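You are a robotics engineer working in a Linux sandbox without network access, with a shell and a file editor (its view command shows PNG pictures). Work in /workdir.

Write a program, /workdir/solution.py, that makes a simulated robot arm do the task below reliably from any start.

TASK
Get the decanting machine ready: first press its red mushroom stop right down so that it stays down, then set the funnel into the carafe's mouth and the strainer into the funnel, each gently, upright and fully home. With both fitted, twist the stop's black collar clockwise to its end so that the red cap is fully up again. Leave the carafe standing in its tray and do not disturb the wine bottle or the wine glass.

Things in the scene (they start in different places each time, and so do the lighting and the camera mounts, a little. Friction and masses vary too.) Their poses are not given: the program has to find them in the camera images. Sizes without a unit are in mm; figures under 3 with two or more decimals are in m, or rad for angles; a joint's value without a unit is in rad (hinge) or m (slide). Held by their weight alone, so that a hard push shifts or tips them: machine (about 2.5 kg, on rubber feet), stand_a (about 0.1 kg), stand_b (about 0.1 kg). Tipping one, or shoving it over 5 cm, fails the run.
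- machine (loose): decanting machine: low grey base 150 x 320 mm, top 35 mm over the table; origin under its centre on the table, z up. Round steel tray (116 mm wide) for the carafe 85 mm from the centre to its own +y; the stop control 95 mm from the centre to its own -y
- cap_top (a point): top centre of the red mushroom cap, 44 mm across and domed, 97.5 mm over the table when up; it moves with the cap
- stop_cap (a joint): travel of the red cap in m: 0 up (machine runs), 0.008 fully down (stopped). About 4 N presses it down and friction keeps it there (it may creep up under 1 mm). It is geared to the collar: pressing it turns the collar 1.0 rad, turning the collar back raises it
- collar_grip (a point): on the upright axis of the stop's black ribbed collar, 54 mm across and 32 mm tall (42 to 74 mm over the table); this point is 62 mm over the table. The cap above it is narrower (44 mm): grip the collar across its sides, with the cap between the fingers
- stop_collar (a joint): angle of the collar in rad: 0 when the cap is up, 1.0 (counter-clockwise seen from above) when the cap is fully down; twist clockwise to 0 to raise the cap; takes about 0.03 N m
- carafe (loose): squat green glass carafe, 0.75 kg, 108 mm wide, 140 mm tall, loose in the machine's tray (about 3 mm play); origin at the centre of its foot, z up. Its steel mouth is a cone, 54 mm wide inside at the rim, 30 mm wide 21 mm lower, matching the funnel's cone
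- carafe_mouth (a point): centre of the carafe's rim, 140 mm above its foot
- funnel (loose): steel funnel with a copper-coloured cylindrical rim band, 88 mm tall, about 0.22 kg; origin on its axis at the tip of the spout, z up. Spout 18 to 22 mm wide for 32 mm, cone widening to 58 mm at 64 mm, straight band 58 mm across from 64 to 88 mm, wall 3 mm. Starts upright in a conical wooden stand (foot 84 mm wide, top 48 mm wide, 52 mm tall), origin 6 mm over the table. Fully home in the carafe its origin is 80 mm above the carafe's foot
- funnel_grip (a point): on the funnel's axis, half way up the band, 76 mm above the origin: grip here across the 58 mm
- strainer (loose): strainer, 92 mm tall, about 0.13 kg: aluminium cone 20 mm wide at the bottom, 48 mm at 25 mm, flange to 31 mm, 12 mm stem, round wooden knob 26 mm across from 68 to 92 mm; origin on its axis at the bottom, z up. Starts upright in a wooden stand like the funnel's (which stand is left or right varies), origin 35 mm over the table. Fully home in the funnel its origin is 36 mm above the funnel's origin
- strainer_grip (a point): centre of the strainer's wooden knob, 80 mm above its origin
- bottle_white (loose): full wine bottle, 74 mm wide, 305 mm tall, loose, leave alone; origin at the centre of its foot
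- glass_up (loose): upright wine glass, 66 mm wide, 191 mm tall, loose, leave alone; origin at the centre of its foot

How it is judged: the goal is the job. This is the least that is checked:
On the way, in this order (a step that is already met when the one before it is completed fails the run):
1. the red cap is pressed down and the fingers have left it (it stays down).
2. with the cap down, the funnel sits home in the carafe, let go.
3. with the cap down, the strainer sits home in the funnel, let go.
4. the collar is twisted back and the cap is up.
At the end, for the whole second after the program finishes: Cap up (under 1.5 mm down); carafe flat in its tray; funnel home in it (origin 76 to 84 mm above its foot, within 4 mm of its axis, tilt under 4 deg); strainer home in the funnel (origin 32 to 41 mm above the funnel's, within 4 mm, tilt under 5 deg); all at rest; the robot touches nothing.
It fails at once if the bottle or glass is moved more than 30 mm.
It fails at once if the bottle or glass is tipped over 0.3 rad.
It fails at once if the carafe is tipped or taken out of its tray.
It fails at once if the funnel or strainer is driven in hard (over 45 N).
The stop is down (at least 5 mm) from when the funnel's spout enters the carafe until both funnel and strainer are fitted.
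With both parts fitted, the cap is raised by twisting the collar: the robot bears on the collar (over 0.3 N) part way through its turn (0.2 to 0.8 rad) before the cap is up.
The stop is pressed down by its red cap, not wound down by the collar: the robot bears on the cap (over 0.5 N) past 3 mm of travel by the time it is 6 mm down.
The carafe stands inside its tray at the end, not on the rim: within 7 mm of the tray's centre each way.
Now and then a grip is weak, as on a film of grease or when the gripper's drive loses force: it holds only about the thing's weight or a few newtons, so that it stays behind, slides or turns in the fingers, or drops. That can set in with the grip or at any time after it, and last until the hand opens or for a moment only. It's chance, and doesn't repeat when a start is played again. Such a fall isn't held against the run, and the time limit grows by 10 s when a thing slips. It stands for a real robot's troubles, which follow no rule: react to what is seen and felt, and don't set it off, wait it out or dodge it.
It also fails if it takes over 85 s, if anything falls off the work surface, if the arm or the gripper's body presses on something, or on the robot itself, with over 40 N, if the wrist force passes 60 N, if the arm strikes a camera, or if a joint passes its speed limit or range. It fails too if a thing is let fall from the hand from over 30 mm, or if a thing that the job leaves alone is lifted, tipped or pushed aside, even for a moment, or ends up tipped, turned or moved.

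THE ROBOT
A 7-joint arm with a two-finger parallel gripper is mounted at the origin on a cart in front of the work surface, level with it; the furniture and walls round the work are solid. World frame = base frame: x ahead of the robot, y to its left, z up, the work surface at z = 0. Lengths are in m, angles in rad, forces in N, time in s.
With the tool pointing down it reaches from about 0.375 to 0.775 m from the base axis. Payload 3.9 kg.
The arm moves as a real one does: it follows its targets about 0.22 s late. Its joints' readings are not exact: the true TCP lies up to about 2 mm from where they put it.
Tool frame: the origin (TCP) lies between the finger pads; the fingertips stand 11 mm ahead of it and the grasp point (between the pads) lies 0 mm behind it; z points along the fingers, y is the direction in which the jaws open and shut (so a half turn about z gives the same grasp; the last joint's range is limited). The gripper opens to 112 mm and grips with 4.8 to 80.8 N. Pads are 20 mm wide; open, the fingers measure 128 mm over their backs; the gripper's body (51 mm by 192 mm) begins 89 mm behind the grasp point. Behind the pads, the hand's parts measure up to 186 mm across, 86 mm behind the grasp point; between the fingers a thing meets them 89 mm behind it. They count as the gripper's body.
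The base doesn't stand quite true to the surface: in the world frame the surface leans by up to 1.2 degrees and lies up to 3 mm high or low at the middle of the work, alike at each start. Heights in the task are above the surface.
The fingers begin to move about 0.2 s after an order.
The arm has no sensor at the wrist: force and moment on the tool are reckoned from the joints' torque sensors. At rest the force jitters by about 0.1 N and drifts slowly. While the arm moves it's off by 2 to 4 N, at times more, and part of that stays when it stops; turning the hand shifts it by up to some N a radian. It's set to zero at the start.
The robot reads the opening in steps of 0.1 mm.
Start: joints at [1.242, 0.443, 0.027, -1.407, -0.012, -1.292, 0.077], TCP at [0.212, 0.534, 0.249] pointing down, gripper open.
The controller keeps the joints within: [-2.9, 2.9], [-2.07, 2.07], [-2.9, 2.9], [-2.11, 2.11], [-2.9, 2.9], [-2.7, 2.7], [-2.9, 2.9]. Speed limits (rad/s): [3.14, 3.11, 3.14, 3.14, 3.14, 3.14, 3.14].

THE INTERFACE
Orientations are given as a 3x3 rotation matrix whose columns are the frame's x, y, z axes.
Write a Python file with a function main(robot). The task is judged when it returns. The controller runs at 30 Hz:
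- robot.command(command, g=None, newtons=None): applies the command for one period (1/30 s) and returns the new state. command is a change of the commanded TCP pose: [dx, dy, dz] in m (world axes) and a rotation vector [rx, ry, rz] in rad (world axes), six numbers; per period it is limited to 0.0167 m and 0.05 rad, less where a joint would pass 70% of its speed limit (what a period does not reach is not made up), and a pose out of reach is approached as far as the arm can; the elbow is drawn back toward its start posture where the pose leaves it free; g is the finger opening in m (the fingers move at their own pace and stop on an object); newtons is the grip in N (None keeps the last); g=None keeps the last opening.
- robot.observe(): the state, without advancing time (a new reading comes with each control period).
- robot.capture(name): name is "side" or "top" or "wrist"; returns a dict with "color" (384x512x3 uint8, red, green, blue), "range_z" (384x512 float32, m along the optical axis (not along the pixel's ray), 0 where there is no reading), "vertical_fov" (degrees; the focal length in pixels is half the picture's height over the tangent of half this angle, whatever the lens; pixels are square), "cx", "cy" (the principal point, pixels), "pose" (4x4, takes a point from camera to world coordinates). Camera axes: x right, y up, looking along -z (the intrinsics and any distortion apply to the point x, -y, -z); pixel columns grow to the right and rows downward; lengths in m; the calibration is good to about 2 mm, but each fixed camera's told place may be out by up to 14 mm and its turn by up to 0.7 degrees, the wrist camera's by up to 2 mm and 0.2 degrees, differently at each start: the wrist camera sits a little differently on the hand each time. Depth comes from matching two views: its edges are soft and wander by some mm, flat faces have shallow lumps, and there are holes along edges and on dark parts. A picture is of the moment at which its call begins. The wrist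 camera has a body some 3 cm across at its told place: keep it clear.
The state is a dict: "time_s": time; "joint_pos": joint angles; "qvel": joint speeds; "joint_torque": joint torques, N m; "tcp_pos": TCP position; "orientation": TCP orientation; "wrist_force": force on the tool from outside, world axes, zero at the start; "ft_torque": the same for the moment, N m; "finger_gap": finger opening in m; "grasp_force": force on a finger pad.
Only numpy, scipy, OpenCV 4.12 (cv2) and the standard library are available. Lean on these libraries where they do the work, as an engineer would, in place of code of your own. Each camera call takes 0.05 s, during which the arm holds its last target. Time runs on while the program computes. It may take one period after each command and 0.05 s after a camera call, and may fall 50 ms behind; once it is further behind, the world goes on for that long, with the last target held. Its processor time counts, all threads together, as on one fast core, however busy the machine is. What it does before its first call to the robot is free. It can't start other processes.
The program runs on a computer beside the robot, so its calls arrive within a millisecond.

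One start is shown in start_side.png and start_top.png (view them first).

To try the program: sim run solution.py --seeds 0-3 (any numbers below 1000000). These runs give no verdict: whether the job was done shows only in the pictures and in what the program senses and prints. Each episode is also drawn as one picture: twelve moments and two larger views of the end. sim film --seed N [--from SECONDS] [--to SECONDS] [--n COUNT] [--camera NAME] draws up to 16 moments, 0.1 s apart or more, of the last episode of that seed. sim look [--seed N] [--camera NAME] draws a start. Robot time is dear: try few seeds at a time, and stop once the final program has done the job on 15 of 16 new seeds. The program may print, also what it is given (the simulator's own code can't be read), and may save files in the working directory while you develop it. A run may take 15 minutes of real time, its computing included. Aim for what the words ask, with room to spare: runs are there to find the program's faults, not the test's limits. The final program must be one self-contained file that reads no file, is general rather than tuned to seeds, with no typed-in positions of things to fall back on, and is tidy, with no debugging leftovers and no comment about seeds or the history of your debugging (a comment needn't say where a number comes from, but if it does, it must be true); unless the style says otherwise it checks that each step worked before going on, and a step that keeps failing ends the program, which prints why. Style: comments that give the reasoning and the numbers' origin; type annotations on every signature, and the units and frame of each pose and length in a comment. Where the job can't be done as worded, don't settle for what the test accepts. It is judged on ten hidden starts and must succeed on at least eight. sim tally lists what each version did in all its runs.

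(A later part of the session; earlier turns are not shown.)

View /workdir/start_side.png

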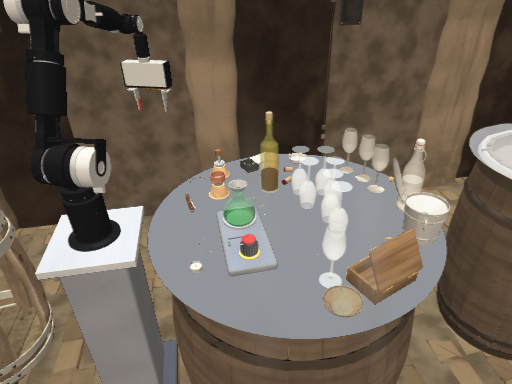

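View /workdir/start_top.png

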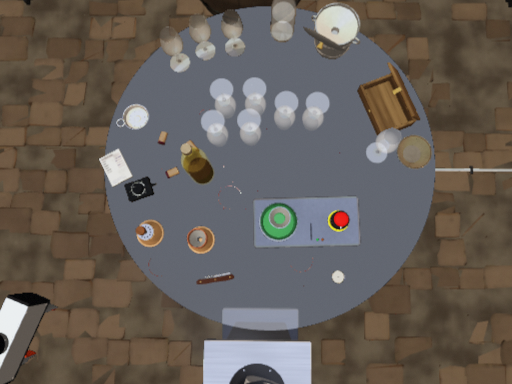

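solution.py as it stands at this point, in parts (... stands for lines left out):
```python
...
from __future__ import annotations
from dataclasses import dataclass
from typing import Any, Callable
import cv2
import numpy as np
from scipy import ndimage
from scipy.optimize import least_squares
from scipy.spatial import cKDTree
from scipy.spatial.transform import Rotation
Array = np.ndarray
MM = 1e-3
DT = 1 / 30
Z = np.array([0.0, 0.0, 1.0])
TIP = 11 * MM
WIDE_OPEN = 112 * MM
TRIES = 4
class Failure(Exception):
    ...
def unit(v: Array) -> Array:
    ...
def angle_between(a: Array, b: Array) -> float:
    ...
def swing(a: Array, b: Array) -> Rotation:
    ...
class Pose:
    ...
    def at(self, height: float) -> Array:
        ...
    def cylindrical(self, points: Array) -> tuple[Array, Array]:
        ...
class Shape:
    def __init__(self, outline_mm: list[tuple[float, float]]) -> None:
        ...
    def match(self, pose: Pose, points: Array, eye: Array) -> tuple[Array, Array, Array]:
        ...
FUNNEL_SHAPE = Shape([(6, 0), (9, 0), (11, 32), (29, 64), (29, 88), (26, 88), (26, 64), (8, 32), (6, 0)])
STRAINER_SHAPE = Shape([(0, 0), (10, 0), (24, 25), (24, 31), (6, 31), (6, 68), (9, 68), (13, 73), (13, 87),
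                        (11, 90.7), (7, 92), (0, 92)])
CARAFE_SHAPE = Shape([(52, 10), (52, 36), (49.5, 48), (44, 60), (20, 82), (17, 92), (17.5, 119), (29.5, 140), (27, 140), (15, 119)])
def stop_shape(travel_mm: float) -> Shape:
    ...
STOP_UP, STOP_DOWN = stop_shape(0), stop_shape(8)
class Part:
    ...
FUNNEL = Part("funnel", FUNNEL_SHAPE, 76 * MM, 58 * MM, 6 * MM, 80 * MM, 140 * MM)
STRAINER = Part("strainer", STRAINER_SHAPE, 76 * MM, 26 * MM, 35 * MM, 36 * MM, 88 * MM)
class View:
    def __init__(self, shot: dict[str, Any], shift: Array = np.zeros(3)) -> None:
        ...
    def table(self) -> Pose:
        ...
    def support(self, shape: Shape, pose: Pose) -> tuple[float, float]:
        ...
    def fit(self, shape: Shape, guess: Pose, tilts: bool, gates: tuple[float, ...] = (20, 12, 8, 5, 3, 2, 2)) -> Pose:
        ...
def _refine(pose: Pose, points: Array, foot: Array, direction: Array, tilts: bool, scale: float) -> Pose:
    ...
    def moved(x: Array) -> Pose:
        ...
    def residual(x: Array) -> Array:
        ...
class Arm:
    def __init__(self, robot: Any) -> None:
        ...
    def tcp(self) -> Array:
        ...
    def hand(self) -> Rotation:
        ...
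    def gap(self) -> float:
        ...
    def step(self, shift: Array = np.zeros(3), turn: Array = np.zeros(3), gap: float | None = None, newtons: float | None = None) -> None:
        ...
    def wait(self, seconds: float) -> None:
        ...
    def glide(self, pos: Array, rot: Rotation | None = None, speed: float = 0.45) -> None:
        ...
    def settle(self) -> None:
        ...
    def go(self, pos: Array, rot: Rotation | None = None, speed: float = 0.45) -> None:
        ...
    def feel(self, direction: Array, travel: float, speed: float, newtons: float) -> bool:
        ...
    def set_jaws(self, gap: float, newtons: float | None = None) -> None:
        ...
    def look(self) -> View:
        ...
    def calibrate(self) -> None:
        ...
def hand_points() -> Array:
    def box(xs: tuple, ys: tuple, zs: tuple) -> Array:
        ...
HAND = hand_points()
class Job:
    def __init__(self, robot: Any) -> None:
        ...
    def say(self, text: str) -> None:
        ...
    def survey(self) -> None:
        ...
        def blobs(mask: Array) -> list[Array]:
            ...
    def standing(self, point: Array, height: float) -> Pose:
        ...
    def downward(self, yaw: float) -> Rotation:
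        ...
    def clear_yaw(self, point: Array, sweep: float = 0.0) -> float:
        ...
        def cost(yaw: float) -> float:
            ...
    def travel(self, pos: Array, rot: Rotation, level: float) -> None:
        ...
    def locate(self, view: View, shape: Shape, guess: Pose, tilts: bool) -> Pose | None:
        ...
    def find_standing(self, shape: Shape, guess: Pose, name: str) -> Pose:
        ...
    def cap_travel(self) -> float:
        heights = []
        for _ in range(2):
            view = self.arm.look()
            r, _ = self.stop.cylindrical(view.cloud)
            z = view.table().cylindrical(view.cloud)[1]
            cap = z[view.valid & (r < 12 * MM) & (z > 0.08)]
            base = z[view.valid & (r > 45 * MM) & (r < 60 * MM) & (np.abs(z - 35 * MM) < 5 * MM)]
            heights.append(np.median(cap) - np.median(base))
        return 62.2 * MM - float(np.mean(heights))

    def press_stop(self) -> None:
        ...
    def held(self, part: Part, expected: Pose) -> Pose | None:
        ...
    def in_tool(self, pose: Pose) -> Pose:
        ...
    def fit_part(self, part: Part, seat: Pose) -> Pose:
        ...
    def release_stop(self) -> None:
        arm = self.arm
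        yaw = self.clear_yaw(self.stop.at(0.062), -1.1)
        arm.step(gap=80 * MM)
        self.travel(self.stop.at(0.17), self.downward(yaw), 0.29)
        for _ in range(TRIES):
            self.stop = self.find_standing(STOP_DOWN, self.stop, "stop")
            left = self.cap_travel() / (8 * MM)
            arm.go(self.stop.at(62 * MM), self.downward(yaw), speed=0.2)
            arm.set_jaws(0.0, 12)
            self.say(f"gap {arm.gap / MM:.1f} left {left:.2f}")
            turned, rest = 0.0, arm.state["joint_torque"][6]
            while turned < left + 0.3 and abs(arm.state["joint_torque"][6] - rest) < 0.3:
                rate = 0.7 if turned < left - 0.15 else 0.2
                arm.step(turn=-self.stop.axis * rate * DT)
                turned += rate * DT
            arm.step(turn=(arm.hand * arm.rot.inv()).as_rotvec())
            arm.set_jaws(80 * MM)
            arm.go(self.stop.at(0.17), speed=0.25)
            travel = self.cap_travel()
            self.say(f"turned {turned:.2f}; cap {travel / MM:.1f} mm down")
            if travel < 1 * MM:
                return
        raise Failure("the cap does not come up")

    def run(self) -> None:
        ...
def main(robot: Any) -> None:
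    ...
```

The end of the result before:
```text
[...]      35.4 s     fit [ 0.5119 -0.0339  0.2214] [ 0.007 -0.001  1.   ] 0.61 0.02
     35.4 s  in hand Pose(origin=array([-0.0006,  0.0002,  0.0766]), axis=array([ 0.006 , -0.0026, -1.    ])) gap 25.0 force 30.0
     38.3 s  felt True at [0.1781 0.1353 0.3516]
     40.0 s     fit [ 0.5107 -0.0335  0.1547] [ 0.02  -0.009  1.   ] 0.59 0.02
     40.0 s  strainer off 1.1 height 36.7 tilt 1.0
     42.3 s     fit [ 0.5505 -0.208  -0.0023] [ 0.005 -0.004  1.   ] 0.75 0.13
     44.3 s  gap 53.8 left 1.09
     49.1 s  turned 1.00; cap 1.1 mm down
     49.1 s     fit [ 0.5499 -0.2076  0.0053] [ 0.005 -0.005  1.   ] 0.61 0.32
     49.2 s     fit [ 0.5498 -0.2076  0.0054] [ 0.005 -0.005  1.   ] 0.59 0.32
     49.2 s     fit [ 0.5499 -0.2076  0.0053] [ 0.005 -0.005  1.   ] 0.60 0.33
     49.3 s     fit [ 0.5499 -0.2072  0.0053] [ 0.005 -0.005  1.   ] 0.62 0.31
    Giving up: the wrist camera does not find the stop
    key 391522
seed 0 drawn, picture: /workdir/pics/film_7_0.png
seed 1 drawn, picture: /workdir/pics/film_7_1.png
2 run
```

```bash
cd /workdir; cat > tl.py <<'E'
import pickle,sys,numpy as np
np.set_printoptions(precision=4,suppress=True,linewidth=200)
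pics,log=pickle.load(open('d/r_%s.pkl'%sys.argv[1],'rb'))
a,b,k=float(sys.argv[2]),float(sys.argv[3]),int(sys.argv[4])
for s,c,g,n in [l for l in log if a<=l[0]['time_s']<=b][::k]:
    R=s['orientation']
    print('%.2f'%s['time_s'],s['tcp_pos'],'yaw %.3f'%np.arctan2(R[1,0],R[0,0]),'F',s['wrist_force'].round(1),'M',s['ft_torque'].round(2),'t7 %.2f'%s['joint_torque'][6],'gap %.1f gf %.1f'%(s['finger_gap']*1e3,s['grasp_force']),'c %.1f %.3f'%(c[2]*1e3,c[5]))
E
python3 tl.py 391522 44.2 47.6 2; echo; python3 tl.py 401664 44.2 45.2 1; echo;  python3 tl.py 401664 23.8 26.2 2
```

View /workdir/pics/film_7_1.png

```text
44.22 [ 0.551  -0.2081  0.0603] yaw -0.012 F [-2.5  0.9  0.8] M [0.1  0.15 0.01] t7 0.51 gap 53.8 gf 12.0 c 0.0 0.000
44.28 [ 0.551  -0.2081  0.0603] yaw -0.012 F [-3.  1.  2.] M [0.12 0.26 0.02] t7 0.52 gap 53.8 gf 12.0 c 0.0 0.000
44.35 [ 0.551  -0.2081  0.0603] yaw -0.012 F [-3.5  1.3  3.5] M [0.16 0.36 0.03] t7 0.55 gap 53.8 gf 12.0 c 0.0 -0.023
44.42 [ 0.551  -0.2081  0.0603] yaw -0.019 F [-3.9  1.4  3.8] M [0.15 0.37 0.04] t7 0.61 gap 53.8 gf 12.0 c 0.0 -0.023
44.48 [ 0.551  -0.2081  0.0603] yaw -0.037 F [-2.5  3.9  7. ] M [0.84 0.13 0.02] t7 0.62 gap 53.8 gf 12.0 c 0.0 -0.023
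44.55 [ 0.5509 -0.2081  0.0602] yaw -0.067 F [ 1.4  3.1 12.6] M [ 0.82 -0.62 -0.07] t7 0.56 gap 53.8 gf 12.0 c 0.0 -0.023
44.62 [ 0.5509 -0.2082  0.0602] yaw -0.105 F [1.7 4.1 8.5] M [ 0.92 -0.68 -0.02] t7 0.61 gap 53.8 gf 12.0 c 0.0 -0.023
44.68 [ 0.5509 -0.2082  0.0602] yaw -0.146 F [ 0.4  5.2 10.4] M [ 1.16 -0.35 -0.01] t7 0.62 gap 53.8 gf 12.0 c 0.0 -0.023
44.75 [ 0.551  -0.2082  0.0602] yaw -0.190 F [-2.4  6.2 11.9] M [ 1.4   0.05 -0.06] t7 0.58 gap 53.8 gf 12.0 c 0.0 -0.023
44.82 [ 0.551  -0.2082  0.0601] yaw -0.235 F [-3.4  6.9 14.1] M [ 1.52  0.24 -0.05] t7 0.58 gap 53.8 gf 12.0 c 0.0 -0.023
44.88 [ 0.551  -0.2081  0.0601] yaw -0.281 F [-4.3  5.8 16.6] M [ 1.49  0.19 -0.18] t7 0.45 gap 53.8 gf 12.0 c 0.0 -0.023
44.95 [ 0.551  -0.2081  0.0601] yaw -0.327 F [-4.1  6.5 17.1] M [ 1.46  0.11 -0.12] t7 0.49 gap 53.8 gf 12.0 c 0.0 -0.023
45.02 [ 0.551  -0.2081  0.0601] yaw -0.373 F [-4.5  6.7 17. ] M [ 1.49  0.14 -0.18] t7 0.46 gap 53.8 gf 12.0 c 0.0 -0.023
45.08 [ 0.551  -0.2081  0.0601] yaw -0.420 F [-5.6  7.5 16.1] M [ 1.6   0.22 -0.19] t7 0.45 gap 53.8 gf 12.0 c 0.0 -0.023
45.15 [ 0.551  -0.2081  0.0601] yaw -0.467 F [-5.8  6.8 17.1] M [ 1.54  0.15 -0.26] t7 0.36 gap 53.8 gf 12.0 c 0.0 -0.023
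45.22 [ 0.551  -0.2081  0.0601] yaw -0.513 F [-6.1  8.  17.5] M [ 1.56  0.16 -0.22] t7 0.41 gap 53.8 gf 12.0 c 0.0 -0.023
45.28 [ 0.551  -0.2081  0.0601] yaw -0.560 F [-5.2  8.9 18.3] M [ 1.54  0.09 -0.17] t7 0.48 gap 53.8 gf 12.0 c 0.0 -0.023
45.35 [ 0.551  -0.2081  0.0601] yaw -0.607 F [-4.2  9.1 18.2] M [ 1.57  0.06 -0.12] t7 0.53 gap 53.8 gf 12.0 c 0.0 -0.023
45.42 [ 0.551  -0.2081  0.0601] yaw -0.653 F [-3.6  8.9 16.4] M [ 1.47  0.06 -0.08] t7 0.54 gap 53.8 gf 12.0 c 0.0 -0.023
45.48 [ 0.551  -0.2081  0.0601] yaw -0.700 F [-3.9  9.8 16.8] M [ 1.66  0.06 -0.12] t7 0.53 gap 53.8 gf 12.0 c 0.0 -0.023
45.55 [ 0.5511 -0.2081  0.0601] yaw -0.747 F [-4.3 10.  17. ] M [ 1.64  0.06 -0.14] t7 0.49 gap 53.8 gf 12.0 c 0.0 -0.023
45.62 [ 0.5511 -0.2081  0.0601] yaw -0.793 F [-5.4  9.5 16.9] M [ 1.65  0.08 -0.27] t7 0.36 gap 53.8 gf 12.0 c 0.0 -0.023
45.68 [ 0.5511 -0.2081  0.0601] yaw -0.840 F [-5.1  9.3 17. ] M [ 1.62  0.07 -0.27] t7 0.36 gap 53.8 gf 12.0 c 0.0 -0.007
45.75 [ 0.5511 -0.2081  0.0601] yaw -0.885 F [-5.4  8.7 17.4] M [ 1.65  0.06 -0.34] t7 0.25 gap 53.8 gf 12.0 c 0.0 -0.007
45.82 [ 0.5511 -0.2081  0.06  ] yaw -0.922 F [-4.9  9.1 17.4] M [ 1.65 -0.   -0.31] t7 0.25 gap 53.8 gf 12.0 c 0.0 -0.007
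45.88 [ 0.5511 -0.2081  0.06  ] yaw -0.950 F [-6.1  9.4 17.2] M [ 1.61  0.05 -0.42] t7 0.15 gap 53.8 gf 12.0 c 0.0 0.072
45.95 [ 0.5511 -0.2081  0.06  ] yaw -0.968 F [-6.2 10.4 17.7] M [ 1.68 -0.01 -0.42] t7 0.07 gap 53.8 gf 12.0 c 0.0 0.000
46.02 [ 0.5511 -0.2081  0.06  ] yaw -0.971 F [-7.   9.5 17.4] M [ 1.47  0.13 -0.44] t7 0.06 gap 53.8 gf 12.0 c 0.0 0.000
46.08 [ 0.5512 -0.2081  0.0598] yaw -0.969 F [-8.9  7.4 17. ] M [ 0.95  0.54 -0.51] t7 -0.03 gap 53.8 gf 12.0 c 0.0 0.000
46.15 [ 0.5506 -0.208   0.0589] yaw -0.965 F [-6.6  3.5  0.1] M [ 0.07  0.17 -0.44] t7 0.06 gap 58.0 gf 0.0 c 0.0 0.000
46.22 [ 0.55   -0.2077  0.058 ] yaw -0.962 F [-7.1  2.7 -0.4] M [ 0.07  0.2  -0.47] t7 0.02 gap 65.3 gf 0.0 c 0.0 0.000
46.28 [ 0.5499 -0.2077  0.0572] yaw -0.961 F [-7.   3.1  0.4] M [ 0.05  0.16 -0.48] t7 0.03 gap 73.4 gf 0.0 c 0.0 0.000
46.35 [ 0.5496 -0.2076  0.0566] yaw -0.960 F [-6.7  2.5  0.5] M [-0.03  0.15 -0.46] t7 0.04 gap 78.4 gf 0.0 c 0.0 0.000
46.42 [ 0.5496 -0.2076  0.0567] yaw -0.960 F [-6.8  2.7  0.7] M [-0.01  0.16 -0.47] t7 0.05 gap 79.6 gf 0.0 c 0.0 0.000
46.48 [ 0.5499 -0.2078  0.0574] yaw -0.959 F [-6.9  3.   0.7] M [ 0.02  0.15 -0.46] t7 0.05 gap 79.9 gf 0.0 c 0.0 0.000
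46.55 [ 0.5503 -0.2079  0.0584] yaw -0.959 F [-6.4  2.4  0. ] M [ 0.05  0.16 -0.44] t7 0.06 gap 79.9 gf 0.0 c 0.6 0.000
46.62 [ 0.5506 -0.208   0.0591] yaw -0.959 F [-7.1  2.1 -0.1] M [ 0.04  0.19 -0.5 ] t7 0.00 gap 79.9 gf 0.0 c 2.9 0.000
46.68 [ 0.5509 -0.2081  0.0601] yaw -0.959 F [-7.1  2.8 -0.4] M [ 0.06  0.2  -0.47] t7 0.04 gap 80.1 gf 0.0 c 5.0 0.000
46.75 [ 0.5517 -0.2084  0.0624] yaw -0.959 F [-5.2  2.7 -0.4] M [ 0.05  0.09 -0.38] t7 0.12 gap 80.1 gf 0.0 c 6.7 0.000
46.82 [ 0.5496 -0.2078  0.0668] yaw -0.959 F [-6.   3.  -0.9] M [ 0.05  0.17 -0.36] t7 0.14 gap 80.1 gf 0.0 c 7.7 0.000
46.88 [ 0.5483 -0.2073  0.0749] yaw -0.959 F [-5.1  3.8 -1.4] M [ 0.13  0.18 -0.25] t7 0.25 gap 80.1 gf 0.0 c 8.1 0.000
46.95 [ 0.549  -0.2076  0.0866] yaw -0.959 F [-5.9  3.9 -1.7] M [ 0.16  0.17 -0.39] t7 0.14 gap 80.1 gf 0.0 c 7.7 0.000
47.02 [ 0.5497 -0.2078  0.1003] yaw -0.959 F [-5.7  3.5 -0.3] M [ 0.09  0.15 -0.37] t7 0.16 gap 80.1 gf 0.0 c 6.7 0.000
47.08 [ 0.5501 -0.208   0.1147] yaw -0.959 F [-6.2  4.4 -0.2] M [ 0.12  0.16 -0.38] t7 0.13 gap 80.1 gf 0.0 c 5.0 0.000
47.15 [ 0.5505 -0.2081  0.129 ] yaw -0.959 F [-6.4  4.4  0.1] M [ 0.11  0.18 -0.37] t7 0.12 gap 80.1 gf 0.0 c 2.9 0.000
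47.22 [ 0.5508 -0.2083  0.1419] yaw -0.959 F [-5.8  3.3 -0.9] M [ 0.21  0.19 -0.35] t7 0.14 gap 80.1 gf 0.0 c 0.6 0.000
47.28 [ 0.551  -0.2084  0.1522] yaw -0.959 F [-5.6  4.3 -0.8] M [ 0.24  0.2  -0.34] t7 0.18 gap 80.1 gf 0.0 c 0.0 0.000
47.35 [ 0.5512 -0.2085  0.1594] yaw -0.959 F [-6.7  2.9 -0.6] M [ 0.19  0.22 -0.44] t7 0.06 gap 80.1 gf 0.0 c 0.0 0.000
47.42 [ 0.5513 -0.2084  0.1635] yaw -0.959 F [-6.9  2.6 -0.4] M [ 0.14  0.2  -0.48] t7 0.03 gap 80.1 gf 0.0 c 0.0 0.000
47.48 [ 0.5512 -0.2084  0.1654] yaw -0.959 F [-7.   2.9 -0.4] M [ 0.14  0.2  -0.49] t7 0.03 gap 80.1 gf 0.0 c 0.0 0.000
47.55 [ 0.5511 -0.2083  0.1663] yaw -0.959 F [-6.8  2.5 -0.3] M [ 0.09  0.2  -0.47] t7 0.04 gap 80.1 gf 0.0 c 0.0 0.000

44.22 [ 0.5147 -0.2545  0.0598] yaw 0.091 F [ 2.6 -3.4 -0.8] M [-0.64 -0.45 -0.14] t7 -0.63 gap 60.3 gf 0.0 c 0.0 0.000
44.25 [ 0.5147 -0.2545  0.0598] yaw 0.091 F [ 2.8 -3.3 -0.7] M [-0.62 -0.45 -0.16] t7 -0.61 gap 56.3 gf 0.0 c 0.0 0.000
44.28 [ 0.5148 -0.2551  0.0598] yaw 0.090 F [ 2.1 -7.3  1.2] M [-1.21 -0.52 -0.17] t7 -0.60 gap 53.8 gf 12.0 c 0.0 0.000
44.32 [ 0.5148 -0.2552  0.0598] yaw 0.090 F [ 2.6 -2.5  2.2] M [-0.18 -0.52 -0.15] t7 -0.58 gap 53.8 gf 12.0 c 0.0 0.000
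44.35 [ 0.5147 -0.2552  0.0598] yaw 0.090 F [ 2.9 -1.5  2.7] M [-0.05 -0.5  -0.12] t7 -0.57 gap 53.8 gf 12.0 c 0.0 0.000
44.38 [ 0.5148 -0.2552  0.0598] yaw 0.090 F [ 2.9 -1.8  2.6] M [-0.11 -0.48 -0.14] t7 -0.55 gap 53.8 gf 12.0 c 0.0 0.000
44.42 [ 0.5148 -0.2552  0.0598] yaw 0.090 F [ 2.9 -1.7  2.8] M [-0.13 -0.48 -0.15] t7 -0.55 gap 53.8 gf 12.0 c 0.0 -0.023
44.45 [ 0.5148 -0.2552  0.0598] yaw 0.090 F [ 2.9 -1.7  2.7] M [-0.11 -0.48 -0.14] t7 -0.38 gap 53.8 gf 12.0 c 0.0 -0.023
44.48 [ 0.5148 -0.2552  0.0598] yaw 0.090 F [ 2.9 -1.6  2.8] M [-0.09 -0.49 -0.16] t7 0.48 gap 53.8 gf 12.0 c 0.0 -0.023
44.52 [ 0.5148 -0.2552  0.0598] yaw 0.085 F [ 3.  -1.6  2.9] M [-0.09 -0.5  -0.12] t7 0.45 gap 53.8 gf 12.0 c 0.0 0.070
44.55 [ 0.5148 -0.2552  0.0598] yaw 0.078 F [ 2.1 -4.3  4.8] M [-0.73 -0.33 -0.13] t7 0.38 gap 53.8 gf 12.0 c 0.0 0.000
44.58 [ 0.5148 -0.2552  0.0597] yaw 0.073 F [ 1.4 -5.8  8.7] M [-1.05 -0.18 -0.11] t7 0.37 gap 53.8 gf 12.0 c 0.0 0.000
44.62 [ 0.5148 -0.2552  0.0597] yaw 0.071 F [ 1.4 -5.9  8.8] M [-1.06 -0.16 -0.1 ] t7 0.38 gap 53.8 gf 12.0 c 0.0 0.000
44.65 [ 0.5148 -0.2552  0.0597] yaw 0.071 F [ 1.4 -6.   8.7] M [-1.07 -0.18 -0.12] t7 0.38 gap 53.8 gf 12.0 c 0.0 0.000
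44.68 [ 0.5148 -0.2552  0.0597] yaw 0.071 F [ 1.4 -6.   8.8] M [-1.06 -0.21 -0.11] t7 0.33 gap 53.8 gf 12.0 c 0.0 0.000
44.72 [ 0.5148 -0.2552  0.0597] yaw 0.071 F [ 1.4 -5.9  8.7] M [-1.07 -0.18 -0.12] t7 0.20 gap 53.8 gf 12.0 c 0.0 0.000
44.75 [ 0.5147 -0.2548  0.0595] yaw 0.071 F [ 0.7 -2.8 -1.6] M [-0.57 -0.19 -0.12] t7 0.07 gap 55.2 gf 0.0 c 0.0 0.000
44.78 [ 0.5147 -0.2546  0.0595] yaw 0.070 F [ 1.7 -3.8 -0.3] M [-0.71 -0.31 -0.13] t7 -0.04 gap 58.0 gf 0.0 c 0.0 0.000
44.82 [ 0.5146 -0.2545  0.0594] yaw 0.070 F [ 2.2 -3.5 -0.2] M [-0.64 -0.35 -0.15] t7 -0.14 gap 61.4 gf 0.0 c 0.0 0.000
44.85 [ 0.5145 -0.2545  0.0594] yaw 0.070 F [ 1.9 -4.  -0.6] M [-0.7  -0.36 -0.15] t7 -0.24 gap 65.3 gf 0.0 c 0.0 0.000
44.88 [ 0.5145 -0.2544  0.0594] yaw 0.070 F [ 2.4 -3.7 -0.5] M [-0.69 -0.38 -0.16] t7 -0.33 gap 69.4 gf 0.0 c 0.0 0.000
44.92 [ 0.5145 -0.2544  0.0593] yaw 0.070 F [ 2.2 -3.9 -0.5] M [-0.7  -0.39 -0.16] t7 -0.40 gap 73.4 gf 0.0 c 0.0 0.000
44.95 [ 0.5144 -0.2544  0.0593] yaw 0.070 F [ 2.6 -3.6 -0.7] M [-0.67 -0.42 -0.17] t7 -0.48 gap 76.7 gf 0.0 c 0.0 0.000
44.98 [ 0.5144 -0.2544  0.0593] yaw 0.070 F [ 2.4 -3.9 -0.8] M [-0.71 -0.42 -0.16] t7 -0.53 gap 78.4 gf 0.0 c 0.0 0.000
45.02 [ 0.5146 -0.2545  0.0593] yaw 0.070 F [ 2.5 -3.9 -0.4] M [-0.69 -0.42 -0.17] t7 -0.58 gap 79.2 gf 0.0 c 0.0 0.000
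45.05 [ 0.5146 -0.2545  0.0593] yaw 0.070 F [ 2.7 -3.9 -0.6] M [-0.72 -0.44 -0.17] t7 -0.63 gap 79.6 gf 0.0 c 0.0 0.000
45.08 [ 0.5145 -0.2547  0.0593] yaw 0.069 F [ 2.5 -4.2 -0.8] M [-0.77 -0.4  -0.17] t7 -0.67 gap 79.8 gf 0.0 c 0.0 0.000
45.12 [ 0.5144 -0.2549  0.0593] yaw 0.069 F [ 2.5 -4.3 -1. ] M [-0.8  -0.42 -0.15] t7 -0.71 gap 79.9 gf 0.0 c 0.0 0.000
45.15 [ 0.5143 -0.2551  0.0593] yaw 0.069 F [ 2.5 -4.4 -1. ] M [-0.79 -0.42 -0.17] t7 -0.74 gap 79.9 gf 0.0 c 0.0 0.000
45.18 [ 0.5142 -0.2553  0.0593] yaw 0.068 F [ 2.7 -4.3 -0.9] M [-0.77 -0.43 -0.19] t7 -0.77 gap 79.9 gf 0.0 c 0.6 0.000

23.82 [ 0.5594 -0.0816  0.2017] yaw -0.134 F [ 3.7 -6.6 -3.3] M [-1.15 -0.62 -0.3 ] t7 0.21 gap 57.7 gf 30.0 c 0.0 0.000
23.88 [ 0.5594 -0.0816  0.2013] yaw -0.134 F [ 3.7 -6.6 -3.4] M [-1.2  -0.62 -0.29] t7 0.20 gap 57.7 gf 30.0 c 0.0 0.000
23.95 [ 0.5594 -0.0816  0.2009] yaw -0.134 F [ 3.7 -6.3 -3.6] M [-1.12 -0.6  -0.29] t7 0.23 gap 57.7 gf 30.0 c 0.0 0.000
24.02 [ 0.5594 -0.0816  0.2006] yaw -0.134 F [ 3.7 -6.4 -3.9] M [-1.17 -0.62 -0.29] t7 0.21 gap 57.7 gf 30.0 c 0.0 0.000
24.08 [ 0.5593 -0.0816  0.2004] yaw -0.134 F [ 4.  -6.6 -4.2] M [-1.19 -0.65 -0.31] t7 0.19 gap 57.7 gf 30.0 c 0.0 0.000
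24.15 [ 0.5593 -0.0816  0.2001] yaw -0.134 F [ 4.1 -6.4 -3.9] M [-1.19 -0.68 -0.31] t7 0.19 gap 57.7 gf 30.0 c 0.0 0.000
24.22 [ 0.5593 -0.0816  0.1999] yaw -0.134 F [ 4.3 -6.6 -3.8] M [-1.19 -0.7  -0.32] t7 0.19 gap 57.7 gf 30.0 c -0.2 0.000
24.28 [ 0.5592 -0.0816  0.1997] yaw -0.134 F [ 4.5 -6.7 -3.9] M [-1.21 -0.74 -0.34] t7 0.18 gap 57.7 gf 30.0 c -0.2 0.000
24.35 [ 0.5592 -0.0816  0.1994] yaw -0.134 F [ 4.6 -6.9 -3.8] M [-1.25 -0.77 -0.34] t7 0.17 gap 57.7 gf 30.0 c -0.2 0.000
24.42 [ 0.5592 -0.0816  0.1991] yaw -0.134 F [ 4.4 -7.1 -3.4] M [-1.27 -0.74 -0.34] t7 0.17 gap 57.7 gf 30.0 c -0.2 0.000
24.48 [ 0.5592 -0.0815  0.1988] yaw -0.134 F [ 4.  -6.9 -3.6] M [-1.23 -0.66 -0.31] t7 0.19 gap 57.7 gf 30.0 c -0.2 0.000
24.55 [ 0.5591 -0.0815  0.1985] yaw -0.134 F [ 4.  -6.4 -3.5] M [-1.13 -0.66 -0.3 ] t7 0.20 gap 57.7 gf 30.0 c -0.2 0.000
24.62 [ 0.5591 -0.0815  0.1981] yaw -0.134 F [ 4.1 -6.2 -3.4] M [-1.11 -0.7  -0.29] t7 0.20 gap 57.7 gf 30.0 c -0.2 0.000
24.68 [ 0.5591 -0.0815  0.1978] yaw -0.134 F [ 3.7 -6.1 -3.2] M [-1.09 -0.64 -0.29] t7 0.22 gap 57.7 gf 30.0 c -0.2 0.000
24.75 [ 0.5591 -0.0815  0.1975] yaw -0.134 F [ 3.3 -6.1 -3.3] M [-1.07 -0.55 -0.26] t7 0.23 gap 57.7 gf 30.0 c -0.2 0.000
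24.82 [ 0.5591 -0.0815  0.1971] yaw -0.134 F [ 3.4 -5.9 -3.3] M [-1.05 -0.59 -0.28] t7 0.24 gap 57.7 gf 30.0 c -0.2 0.000
24.88 [ 0.5591 -0.0815  0.1968] yaw -0.134 F [ 3.2 -6.  -3.3] M [-1.07 -0.5  -0.26] t7 0.25 gap 57.7 gf 30.0 c -0.2 0.000
24.95 [ 0.5591 -0.0815  0.1965] yaw -0.134 F [ 3.3 -6.  -3.4] M [-1.07 -0.54 -0.26] t7 0.24 gap 57.7 gf 30.0 c -0.2 0.000
25.02 [ 0.5591 -0.0815  0.1961] yaw -0.134 F [ 3.6 -6.2 -3.4] M [-1.11 -0.59 -0.29] t7 0.22 gap 57.7 gf 30.0 c -0.2 0.000
25.08 [ 0.5591 -0.0815  0.1959] yaw -0.134 F [ 3.4 -6.  -4. ] M [-1.08 -0.57 -0.27] t7 0.23 gap 57.7 gf 30.0 c -0.2 0.000
25.15 [ 0.5592 -0.0815  0.196 ] yaw -0.134 F [ 3.5 -6.  -3.7] M [-1.08 -0.59 -0.26] t7 0.23 gap 57.7 gf 30.0 c -0.2 0.000
25.22 [ 0.5592 -0.0815  0.1961] yaw -0.134 F [ 3.3 -6.  -3.7] M [-1.09 -0.54 -0.26] t7 0.24 gap 57.7 gf 30.0 c -0.2 0.000
25.28 [ 0.5593 -0.0815  0.196 ] yaw -0.134 F [ 3.3 -6.2 -3.7] M [-1.1  -0.55 -0.27] t7 0.24 gap 57.7 gf 30.0 c -0.2 0.000
25.35 [ 0.5593 -0.0815  0.1958] yaw -0.134 F [ 3.3 -5.8 -3.9] M [-1.06 -0.55 -0.26] t7 0.24 gap 57.7 gf 30.0 c -0.2 0.000
25.42 [ 0.5593 -0.0815  0.1955] yaw -0.134 F [ 3.7 -6.  -3.5] M [-1.09 -0.59 -0.28] t7 0.22 gap 57.7 gf 30.0 c -0.2 0.000
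25.48 [ 0.5592 -0.0816  0.1952] yaw -0.134 F [ 3.2 -6.1 -2.8] M [-1.1  -0.5  -0.26] t7 0.22 gap 57.7 gf 30.0 c -0.2 0.000
25.55 [ 0.5591 -0.0816  0.1949] yaw -0.134 F [ 2.6 -6.3 -1.9] M [-1.1  -0.4  -0.25] t7 0.24 gap 57.7 gf 30.0 c -0.2 0.000
25.62 [ 0.5591 -0.0817  0.1947] yaw -0.134 F [ 2.5 -6.2 -0.8] M [-1.07 -0.34 -0.27] t7 0.23 gap 57.7 gf 30.0 c -0.2 0.000
25.68 [ 0.559  -0.0817  0.1945] yaw -0.134 F [ 1.7 -6.1  1.5] M [-1.08 -0.18 -0.27] t7 0.23 gap 57.7 gf 30.0 c 1.9 0.000
25.75 [ 0.559  -0.0817  0.1943] yaw -0.134 F [ 1.  -5.9  4.1] M [-0.99 -0.04 -0.27] t7 0.24 gap 57.7 gf 30.0 c 0.0 0.000
25.82 [ 0.5591 -0.0817  0.1945] yaw -0.134 F [ 1.4 -6.5 -1.1] M [-1.17 -0.1  -0.27] t7 0.23 gap 57.7 gf 30.0 c 0.0 0.000
25.88 [ 0.5592 -0.0817  0.1946] yaw -0.134 F [ 1.4 -6.7 -2.4] M [-1.23 -0.07 -0.28] t7 0.24 gap 57.7 gf 30.0 c 0.0 0.000
25.95 [ 0.5595 -0.0815  0.1947] yaw -0.134 F [ 3.9 -6.3 -0.1] M [-1.07 -0.64 -0.28] t7 0.21 gap 62.0 gf 0.0 c 0.0 0.000
26.02 [ 0.5597 -0.0814  0.1949] yaw -0.134 F [ 3.8 -5.9  0.5] M [-1.01 -0.64 -0.28] t7 0.22 gap 69.2 gf 0.0 c 0.0 0.000
26.08 [ 0.5598 -0.0814  0.1951] yaw -0.134 F [ 3.7 -5.9  0.4] M [-1.01 -0.64 -0.28] t7 0.22 gap 77.3 gf 0.0 c 0.0 0.000
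26.15 [ 0.5599 -0.0814  0.1952] yaw -0.134 F [ 3.7 -6.2  0.3] M [-1.05 -0.62 -0.29] t7 0.23 gap 80.9 gf 0.0 c 0.0 0.000
```

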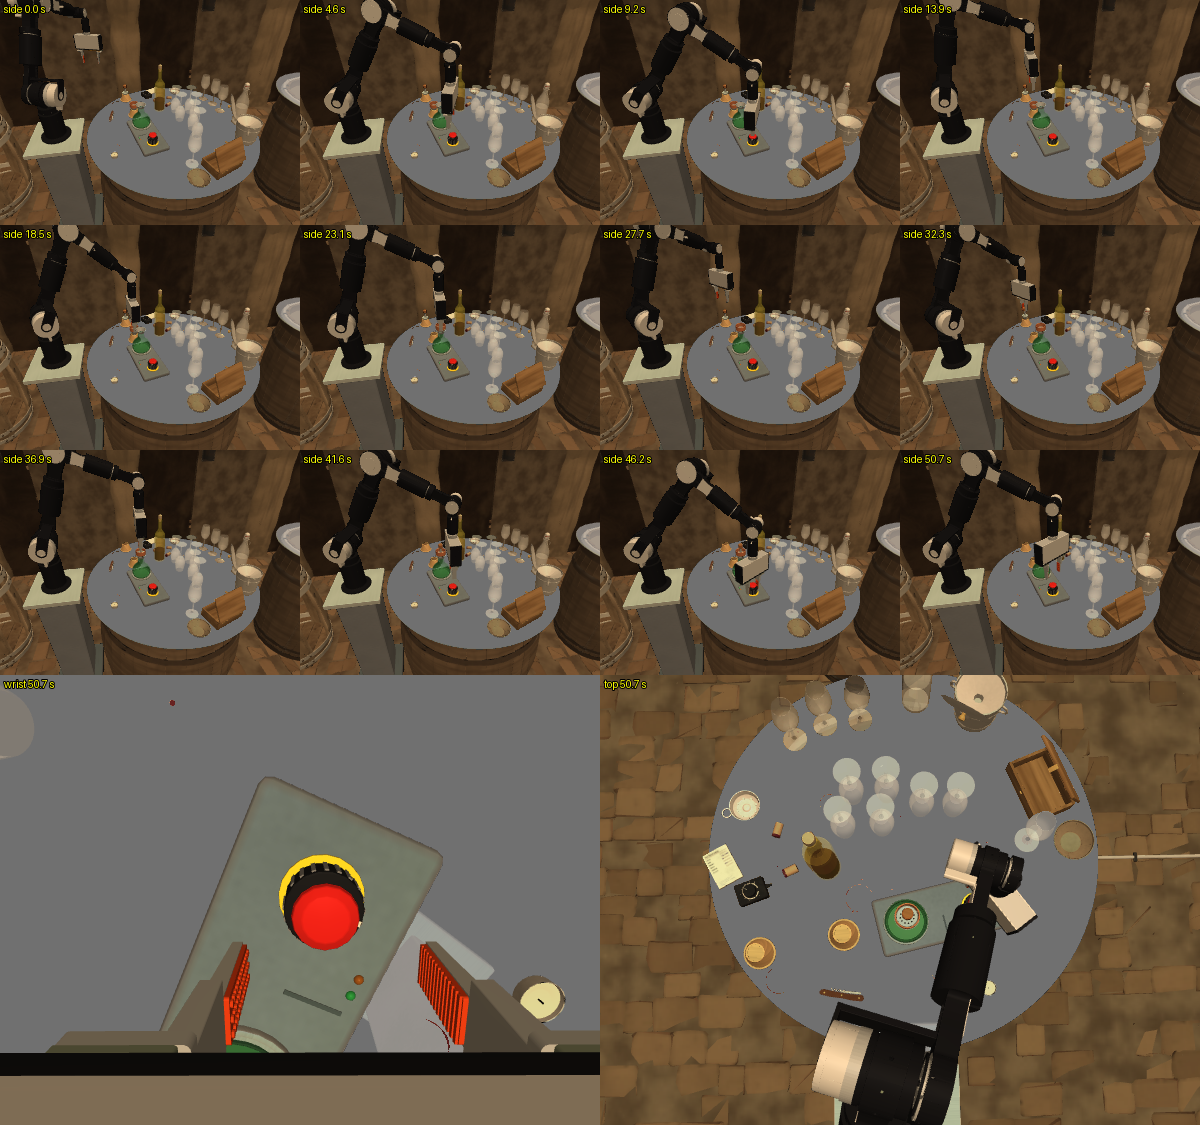

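```bash
cd /workdir; python3 - <<'E'
s=open('task_part.py').read()
s=s.replace('''            turned, rest = 0.0, arm.state["joint_torque"][6]
            while turned < left + 0.3 and abs(arm.state["joint_torque"][6] - rest) < 0.3:
                rate = 0.7 if turned < left - 0.15 else 0.2
''','''            turned = 0.0
            while turned < left + 0.2:
                rate = 0.7 if turned < left - 0.1 else 0.3
''').replace("arm.set_jaws(0.0, 12)","arm.set_jaws(0.0, 8)").replace("return 62.2 * MM","return 61.7 * MM")
open('task_part.py','w').write(s)
E
cat vision_part.py task_part.py > solution.py; cat solution.py harness.txt > dev.py; sim run dev.py --seeds 2-7 | grep -v "  fit "
```

```text
seed 2: ran (51.08 s)
  peaks (forces smoothed over 0.04 s; joint_speed as a share of its limit): {'wrist_N': 21.26, 'joint_speed': 0.34}
  printed:
      0.0 s  stop [ 0.507 -0.247  0.006] carafe [ 0.532 -0.068  0.047] stands [(np.float64(0.07375907698370379), array([0.4594, 0.3486, 0.0672])), (np.float64(0.12370993871008433), array([0.4714, 0.1617, 0.0757]))] shift [ 0.0009 -0.0009  0.    ]
      5.0 s  cap -0.0
     10.7 s  cap pressed 8.0 mm True
     18.6 s  gap 56.9 force 30.0
     19.4 s  in hand Pose(origin=array([-0.0005, -0.0007,  0.0761]), axis=array([-0.0053,  0.0111, -0.9999])) Pose(origin=array([-0.0005, -0.0003,  0.0761]), axis=array([-0.0061,  0.0075, -1.    ]))
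     23.0 s  in hand Pose(origin=array([-0.0006, -0.0009,  0.076 ]), axis=array([-0.0043,  0.0144, -0.9999])) gap 56.9 force 30.0
     25.9 s  felt True at [0.0824 0.5104 0.4829]
     27.6 s  funnel off 1.9 height 80.5 tilt 1.7
     32.2 s  gap 25.0 force 30.0
     33.1 s  in hand Pose(origin=array([ 0.    , -0.0001,  0.0762]), axis=array([ 0.0095,  0.0055, -0.9999])) Pose(origin=array([ 0.0001, -0.0002,  0.0762]), axis=array([ 0.0094,  0.006 , -0.9999]))
     36.0 s  in hand Pose(origin=array([-0.0004,  0.    ,  0.0761]), axis=array([ 0.0157,  0.0023, -0.9999])) gap 25.0 force 30.0
     38.8 s  felt True at [0.2307 0.3654 0.6167]
     40.5 s  strainer off 2.3 height 36.4 tilt 2.1
     44.8 s  gap 53.8 left 1.00
     49.7 s  turned 1.20; cap -0.0 mm down
    key 384889
seed 3: ran (52.23 s, 0.05 s of it while the program computed)
  peaks (forces smoothed over 0.04 s; joint_speed as a share of its limit): {'wrist_N': 20.21, 'joint_speed': 0.36}
  printed:
      0.0 s  stop [ 0.508 -0.27   0.002] carafe [ 0.495 -0.087  0.041] stands [(np.float64(0.12442411493349348), array([0.4964, 0.1214, 0.0667])), (np.float64(0.07357868359097708), array([0.4444, 0.3358, 0.0552]))] shift [-0.001  -0.0005  0.    ]
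      5.1 s  cap 0.3
     10.9 s  cap pressed 8.2 mm True
     18.9 s  gap 57.8 force 30.0
     19.8 s  in hand Pose(origin=array([-0.0004, -0.0006,  0.077 ]), axis=array([ 0.0024,  0.0104, -0.9999])) Pose(origin=array([-0.0002, -0.0002,  0.0773]), axis=array([ 0.003 ,  0.0051, -1.    ]))
     23.3 s  in hand Pose(origin=array([-0.0002, -0.0004,  0.0772]), axis=array([ 0.0019,  0.0081, -1.    ])) gap 57.8 force 30.0
     26.4 s  felt True at [-0.0019  0.3403  0.215 ]
     28.1 s  funnel off 1.1 height 80.5 tilt 0.7
     32.4 s  gap 25.0 force 30.0
     33.3 s  in hand Pose(origin=array([0.0004, 0.0005, 0.0764]), axis=array([ 0.0047, -0.0043, -1.    ])) Pose(origin=array([0.0001, 0.    , 0.0765]), axis=array([ 0.01  , -0.0015, -0.9999]))
     36.1 s  in hand Pose(origin=array([0.0004, 0.0003, 0.0764]), axis=array([ 0.0075, -0.0038, -1.    ])) gap 25.0 force 30.0
     39.0 s  felt True at [0.2479 0.2054 0.276 ]
     40.7 s  strainer off 1.0 height 36.4 tilt 1.0
     45.2 s  gap 53.8 left 1.02
     50.8 s  turned 1.23; cap 0.2 mm down
    key 399194
seed 4: ran (51.03 s, 0.05 s of it while the program computed)
  peaks (forces smoothed over 0.04 s; joint_speed as a share of its limit): {'wrist_N': 20.54, 'joint_speed': 0.34}
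  printed:
      0.0 s  stop [ 0.525 -0.229 -0.013] carafe [ 0.552 -0.051  0.027] stands [(np.float64(0.06845140000787543), array([0.5064, 0.1665, 0.0428])), (np.float64(0.1253028354409299), array([0.4389, 0.35  , 0.0584]))] shift [-0.0014 -0.0004  0.    ]
      5.0 s  cap 0.3
     10.5 s  cap pressed 8.3 mm True
     17.4 s  gap 56.7 force 30.8
     18.2 s  in hand Pose(origin=array([ 0.0017, -0.0001,  0.0771]), axis=array([-0.0034,  0.0036, -1.    ])) Pose(origin=array([ 0.0015, -0.0001,  0.0771]), axis=array([-0.0008,  0.0054, -1.    ]))
     21.0 s  in hand Pose(origin=array([0.0016, 0.0002, 0.0775]), axis=array([ 0.0002,  0.001 , -1.    ])) gap 56.4 force 30.0
     23.9 s  felt True at [0.1837 0.2274 0.3388]
     25.6 s  funnel off 0.3 height 80.5 tilt 0.4
     31.4 s  gap 25.0 force 30.0
     32.2 s  in hand Pose(origin=array([-0.0004, -0.    ,  0.0769]), axis=array([ 0.0094, -0.0009, -1.    ])) Pose(origin=array([-0.0001,  0.0006,  0.0769]), axis=array([ 0.0038, -0.0066, -1.    ]))
     35.8 s  in hand Pose(origin=array([-0.0004,  0.0006,  0.0768]), axis=array([ 0.0095, -0.0069, -0.9999])) gap 25.0 force 30.0
     38.9 s  felt True at [0.2246 0.0253 0.2419]
     40.5 s  strainer off 4.2 height 36.5 tilt 2.5
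     44.6 s  gap 53.8 left 1.03
     49.6 s  turned 1.24; cap 0.3 mm down
    key 395032
seed 5: ran (51.05 s)
  peaks (forces smoothed over 0.04 s; joint_speed as a share of its limit): {'wrist_N': 19.28, 'joint_speed': 0.47}
  printed:
      0.0 s  stop [ 0.536 -0.217 -0.01 ] carafe [ 0.544 -0.038  0.03 ] stands [(np.float64(0.07494747147367094), array([0.4519, 0.3594, 0.0493])), (np.float64(0.12005106998108046), array([0.4436, 0.1775, 0.0574]))] shift [-0.0023 -0.0009  0.    ]
      5.0 s  cap 0.3
     10.5 s  cap pressed 8.2 mm True
     18.6 s  gap 58.1 force 30.0
     19.5 s  in hand Pose(origin=array([-0.0003, -0.0002,  0.0772]), axis=array([ 0.0033,  0.0053, -1.    ])) Pose(origin=array([ 0.0001, -0.0003,  0.0773]), axis=array([-0.0002,  0.0059, -1.    ]))
     23.0 s  in hand Pose(origin=array([-0.0002, -0.0002,  0.0771]), axis=array([ 0.0025,  0.005 , -1.    ])) gap 58.1 force 30.0
     26.1 s  felt True at [0.1635 0.3629 0.0958]
     27.7 s  funnel off 0.1 height 80.3 tilt 0.2
     32.3 s  gap 25.0 force 30.0
     33.1 s  in hand Pose(origin=array([ 0.0007, -0.0004,  0.0764]), axis=array([-0.0007,  0.005 , -1.    ])) Pose(origin=array([-0.0002,  0.0002,  0.0763]), axis=array([ 0.0108,  0.0013, -0.9999]))
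     36.0 s  in hand Pose(origin=array([-0.0004, -0.0002,  0.0763]), axis=array([ 0.0131,  0.0039, -0.9999])) gap 25.0 force 30.0
     38.9 s  felt True at [0.5637 0.2948 0.2946]
     40.6 s  strainer off 2.0 height 36.5 tilt 0.3
     44.6 s  gap 53.8 left 1.04
     49.7 s  turned 1.25; cap 0.3 mm down
    key 371006
seed 6: ran (50.72 s)
  peaks (forces smoothed over 0.04 s; joint_speed as a share of its limit): {'wrist_N': 18.92, 'joint_speed': 0.36}
  printed:
      0.0 s  stop [ 0.526 -0.254 -0.003] carafe [ 0.526 -0.072  0.036] stands [(np.float64(0.07330758960380543), array([0.417 , 0.3531, 0.0506])), (np.float64(0.11961422017294054), array([0.4887, 0.1282, 0.0597]))] shift [-0.0002 -0.0012  0.    ]
      5.1 s  cap -0.2
     10.7 s  cap pressed 7.9 mm True
     18.7 s  gap 58.0 force 30.0
     19.5 s  in hand Pose(origin=array([-0.    ,  0.0003,  0.0764]), axis=array([-0.0011, -0.0022, -1.    ])) Pose(origin=array([-0.0004,  0.0001,  0.0764]), axis=array([ 0.0026,  0.0013, -1.    ]))
     23.1 s  in hand Pose(origin=array([-0.0002,  0.0006,  0.0766]), axis=array([ 0.0012, -0.0063, -1.    ])) gap 58.0 force 30.0
     26.4 s  felt True at [-0.0848 -0.0811  0.3847]
     28.0 s  funnel off 1.0 height 79.8 tilt 0.5
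     32.4 s  gap 25.0 force 30.0
     33.2 s  in hand Pose(origin=array([-0.0003, -0.0005,  0.076 ]), axis=array([ 0.0109,  0.0063, -0.9999])) Pose(origin=array([-0.0007, -0.0007,  0.076 ]), axis=array([ 0.0162,  0.0078, -0.9998]))
     36.0 s  in hand Pose(origin=array([-0.0007, -0.0005,  0.076 ]), axis=array([ 0.0153,  0.0035, -0.9999])) gap 25.0 force 30.0
     38.6 s  felt True at [0.102  0.1348 1.0789]
     40.3 s  strainer off 0.8 height 36.7 tilt 0.5
     44.4 s  gap 53.8 left 0.98
     49.4 s  turned 1.18; cap -0.2 mm down
    key 375365
seed 7: ran (51.25 s)
  peaks (forces smoothed over 0.04 s; joint_speed as a share of its limit): {'wrist_N': 20.23, 'joint_speed': 0.29}
  printed:
      0.0 s  stop [ 0.526 -0.21   0.   ] carafe [ 0.54  -0.032  0.041] stands [(np.float64(0.12686851306810482), array([0.4339, 0.321 , 0.0674])), (np.float64(0.06895560044033519), array([0.5045, 0.1516, 0.0565]))] shift [-0.0003 -0.      0.    ]
      4.9 s  cap -0.1
     10.5 s  cap pressed 7.9 mm True
     17.8 s  gap 57.7 force 30.0
     18.6 s  in hand Pose(origin=array([-0.0003, -0.0005,  0.0757]), axis=array([-0.0003,  0.0113, -0.9999])) Pose(origin=array([-0.0004, -0.0003,  0.0756]), axis=array([ 0.0015,  0.0087, -1.    ]))
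     21.5 s  in hand Pose(origin=array([-0.0003, -0.0005,  0.0757]), axis=array([-0.0004,  0.0107, -0.9999])) gap 57.7 force 30.0
     24.4 s  felt True at [-0.0242  0.4598  0.6418]
     26.0 s  funnel off 0.9 height 80.2 tilt 0.4
     31.6 s  gap 25.0 force 30.0
     32.4 s  in hand Pose(origin=array([-0.0018, -0.0013,  0.076 ]), axis=array([ 0.0144,  0.0202, -0.9997])) Pose(origin=array([-0.0018, -0.0014,  0.0759]), axis=array([ 0.0152,  0.0227, -0.9996]))
     35.8 s  in hand Pose(origin=array([-0.0014, -0.0017,  0.076 ]), axis=array([ 0.0094,  0.0255, -0.9996])) gap 25.0 force 30.0
     38.7 s  felt True at [0.2668 0.2271 0.9416]
     40.4 s  strainer off 1.2 height 36.8 tilt 1.4
     45.0 s  gap 53.8 left 0.97
     49.9 s  turned 1.18; cap -0.2 mm down
    key 390229
seed 2 drawn, picture: /workdir/pics/film_13_2.png
seed 3 drawn, picture: /workdir/pics/film_13_3.png
seed 4 drawn, picture: /workdir/pics/film_13_4.png
seed 5 drawn, picture: /workdir/pics/film_13_5.png
seed 6 drawn, picture: /workdir/pics/film_13_6.png
seed 7 drawn, picture: /workdir/pics/film_13_7.png
6 run
```

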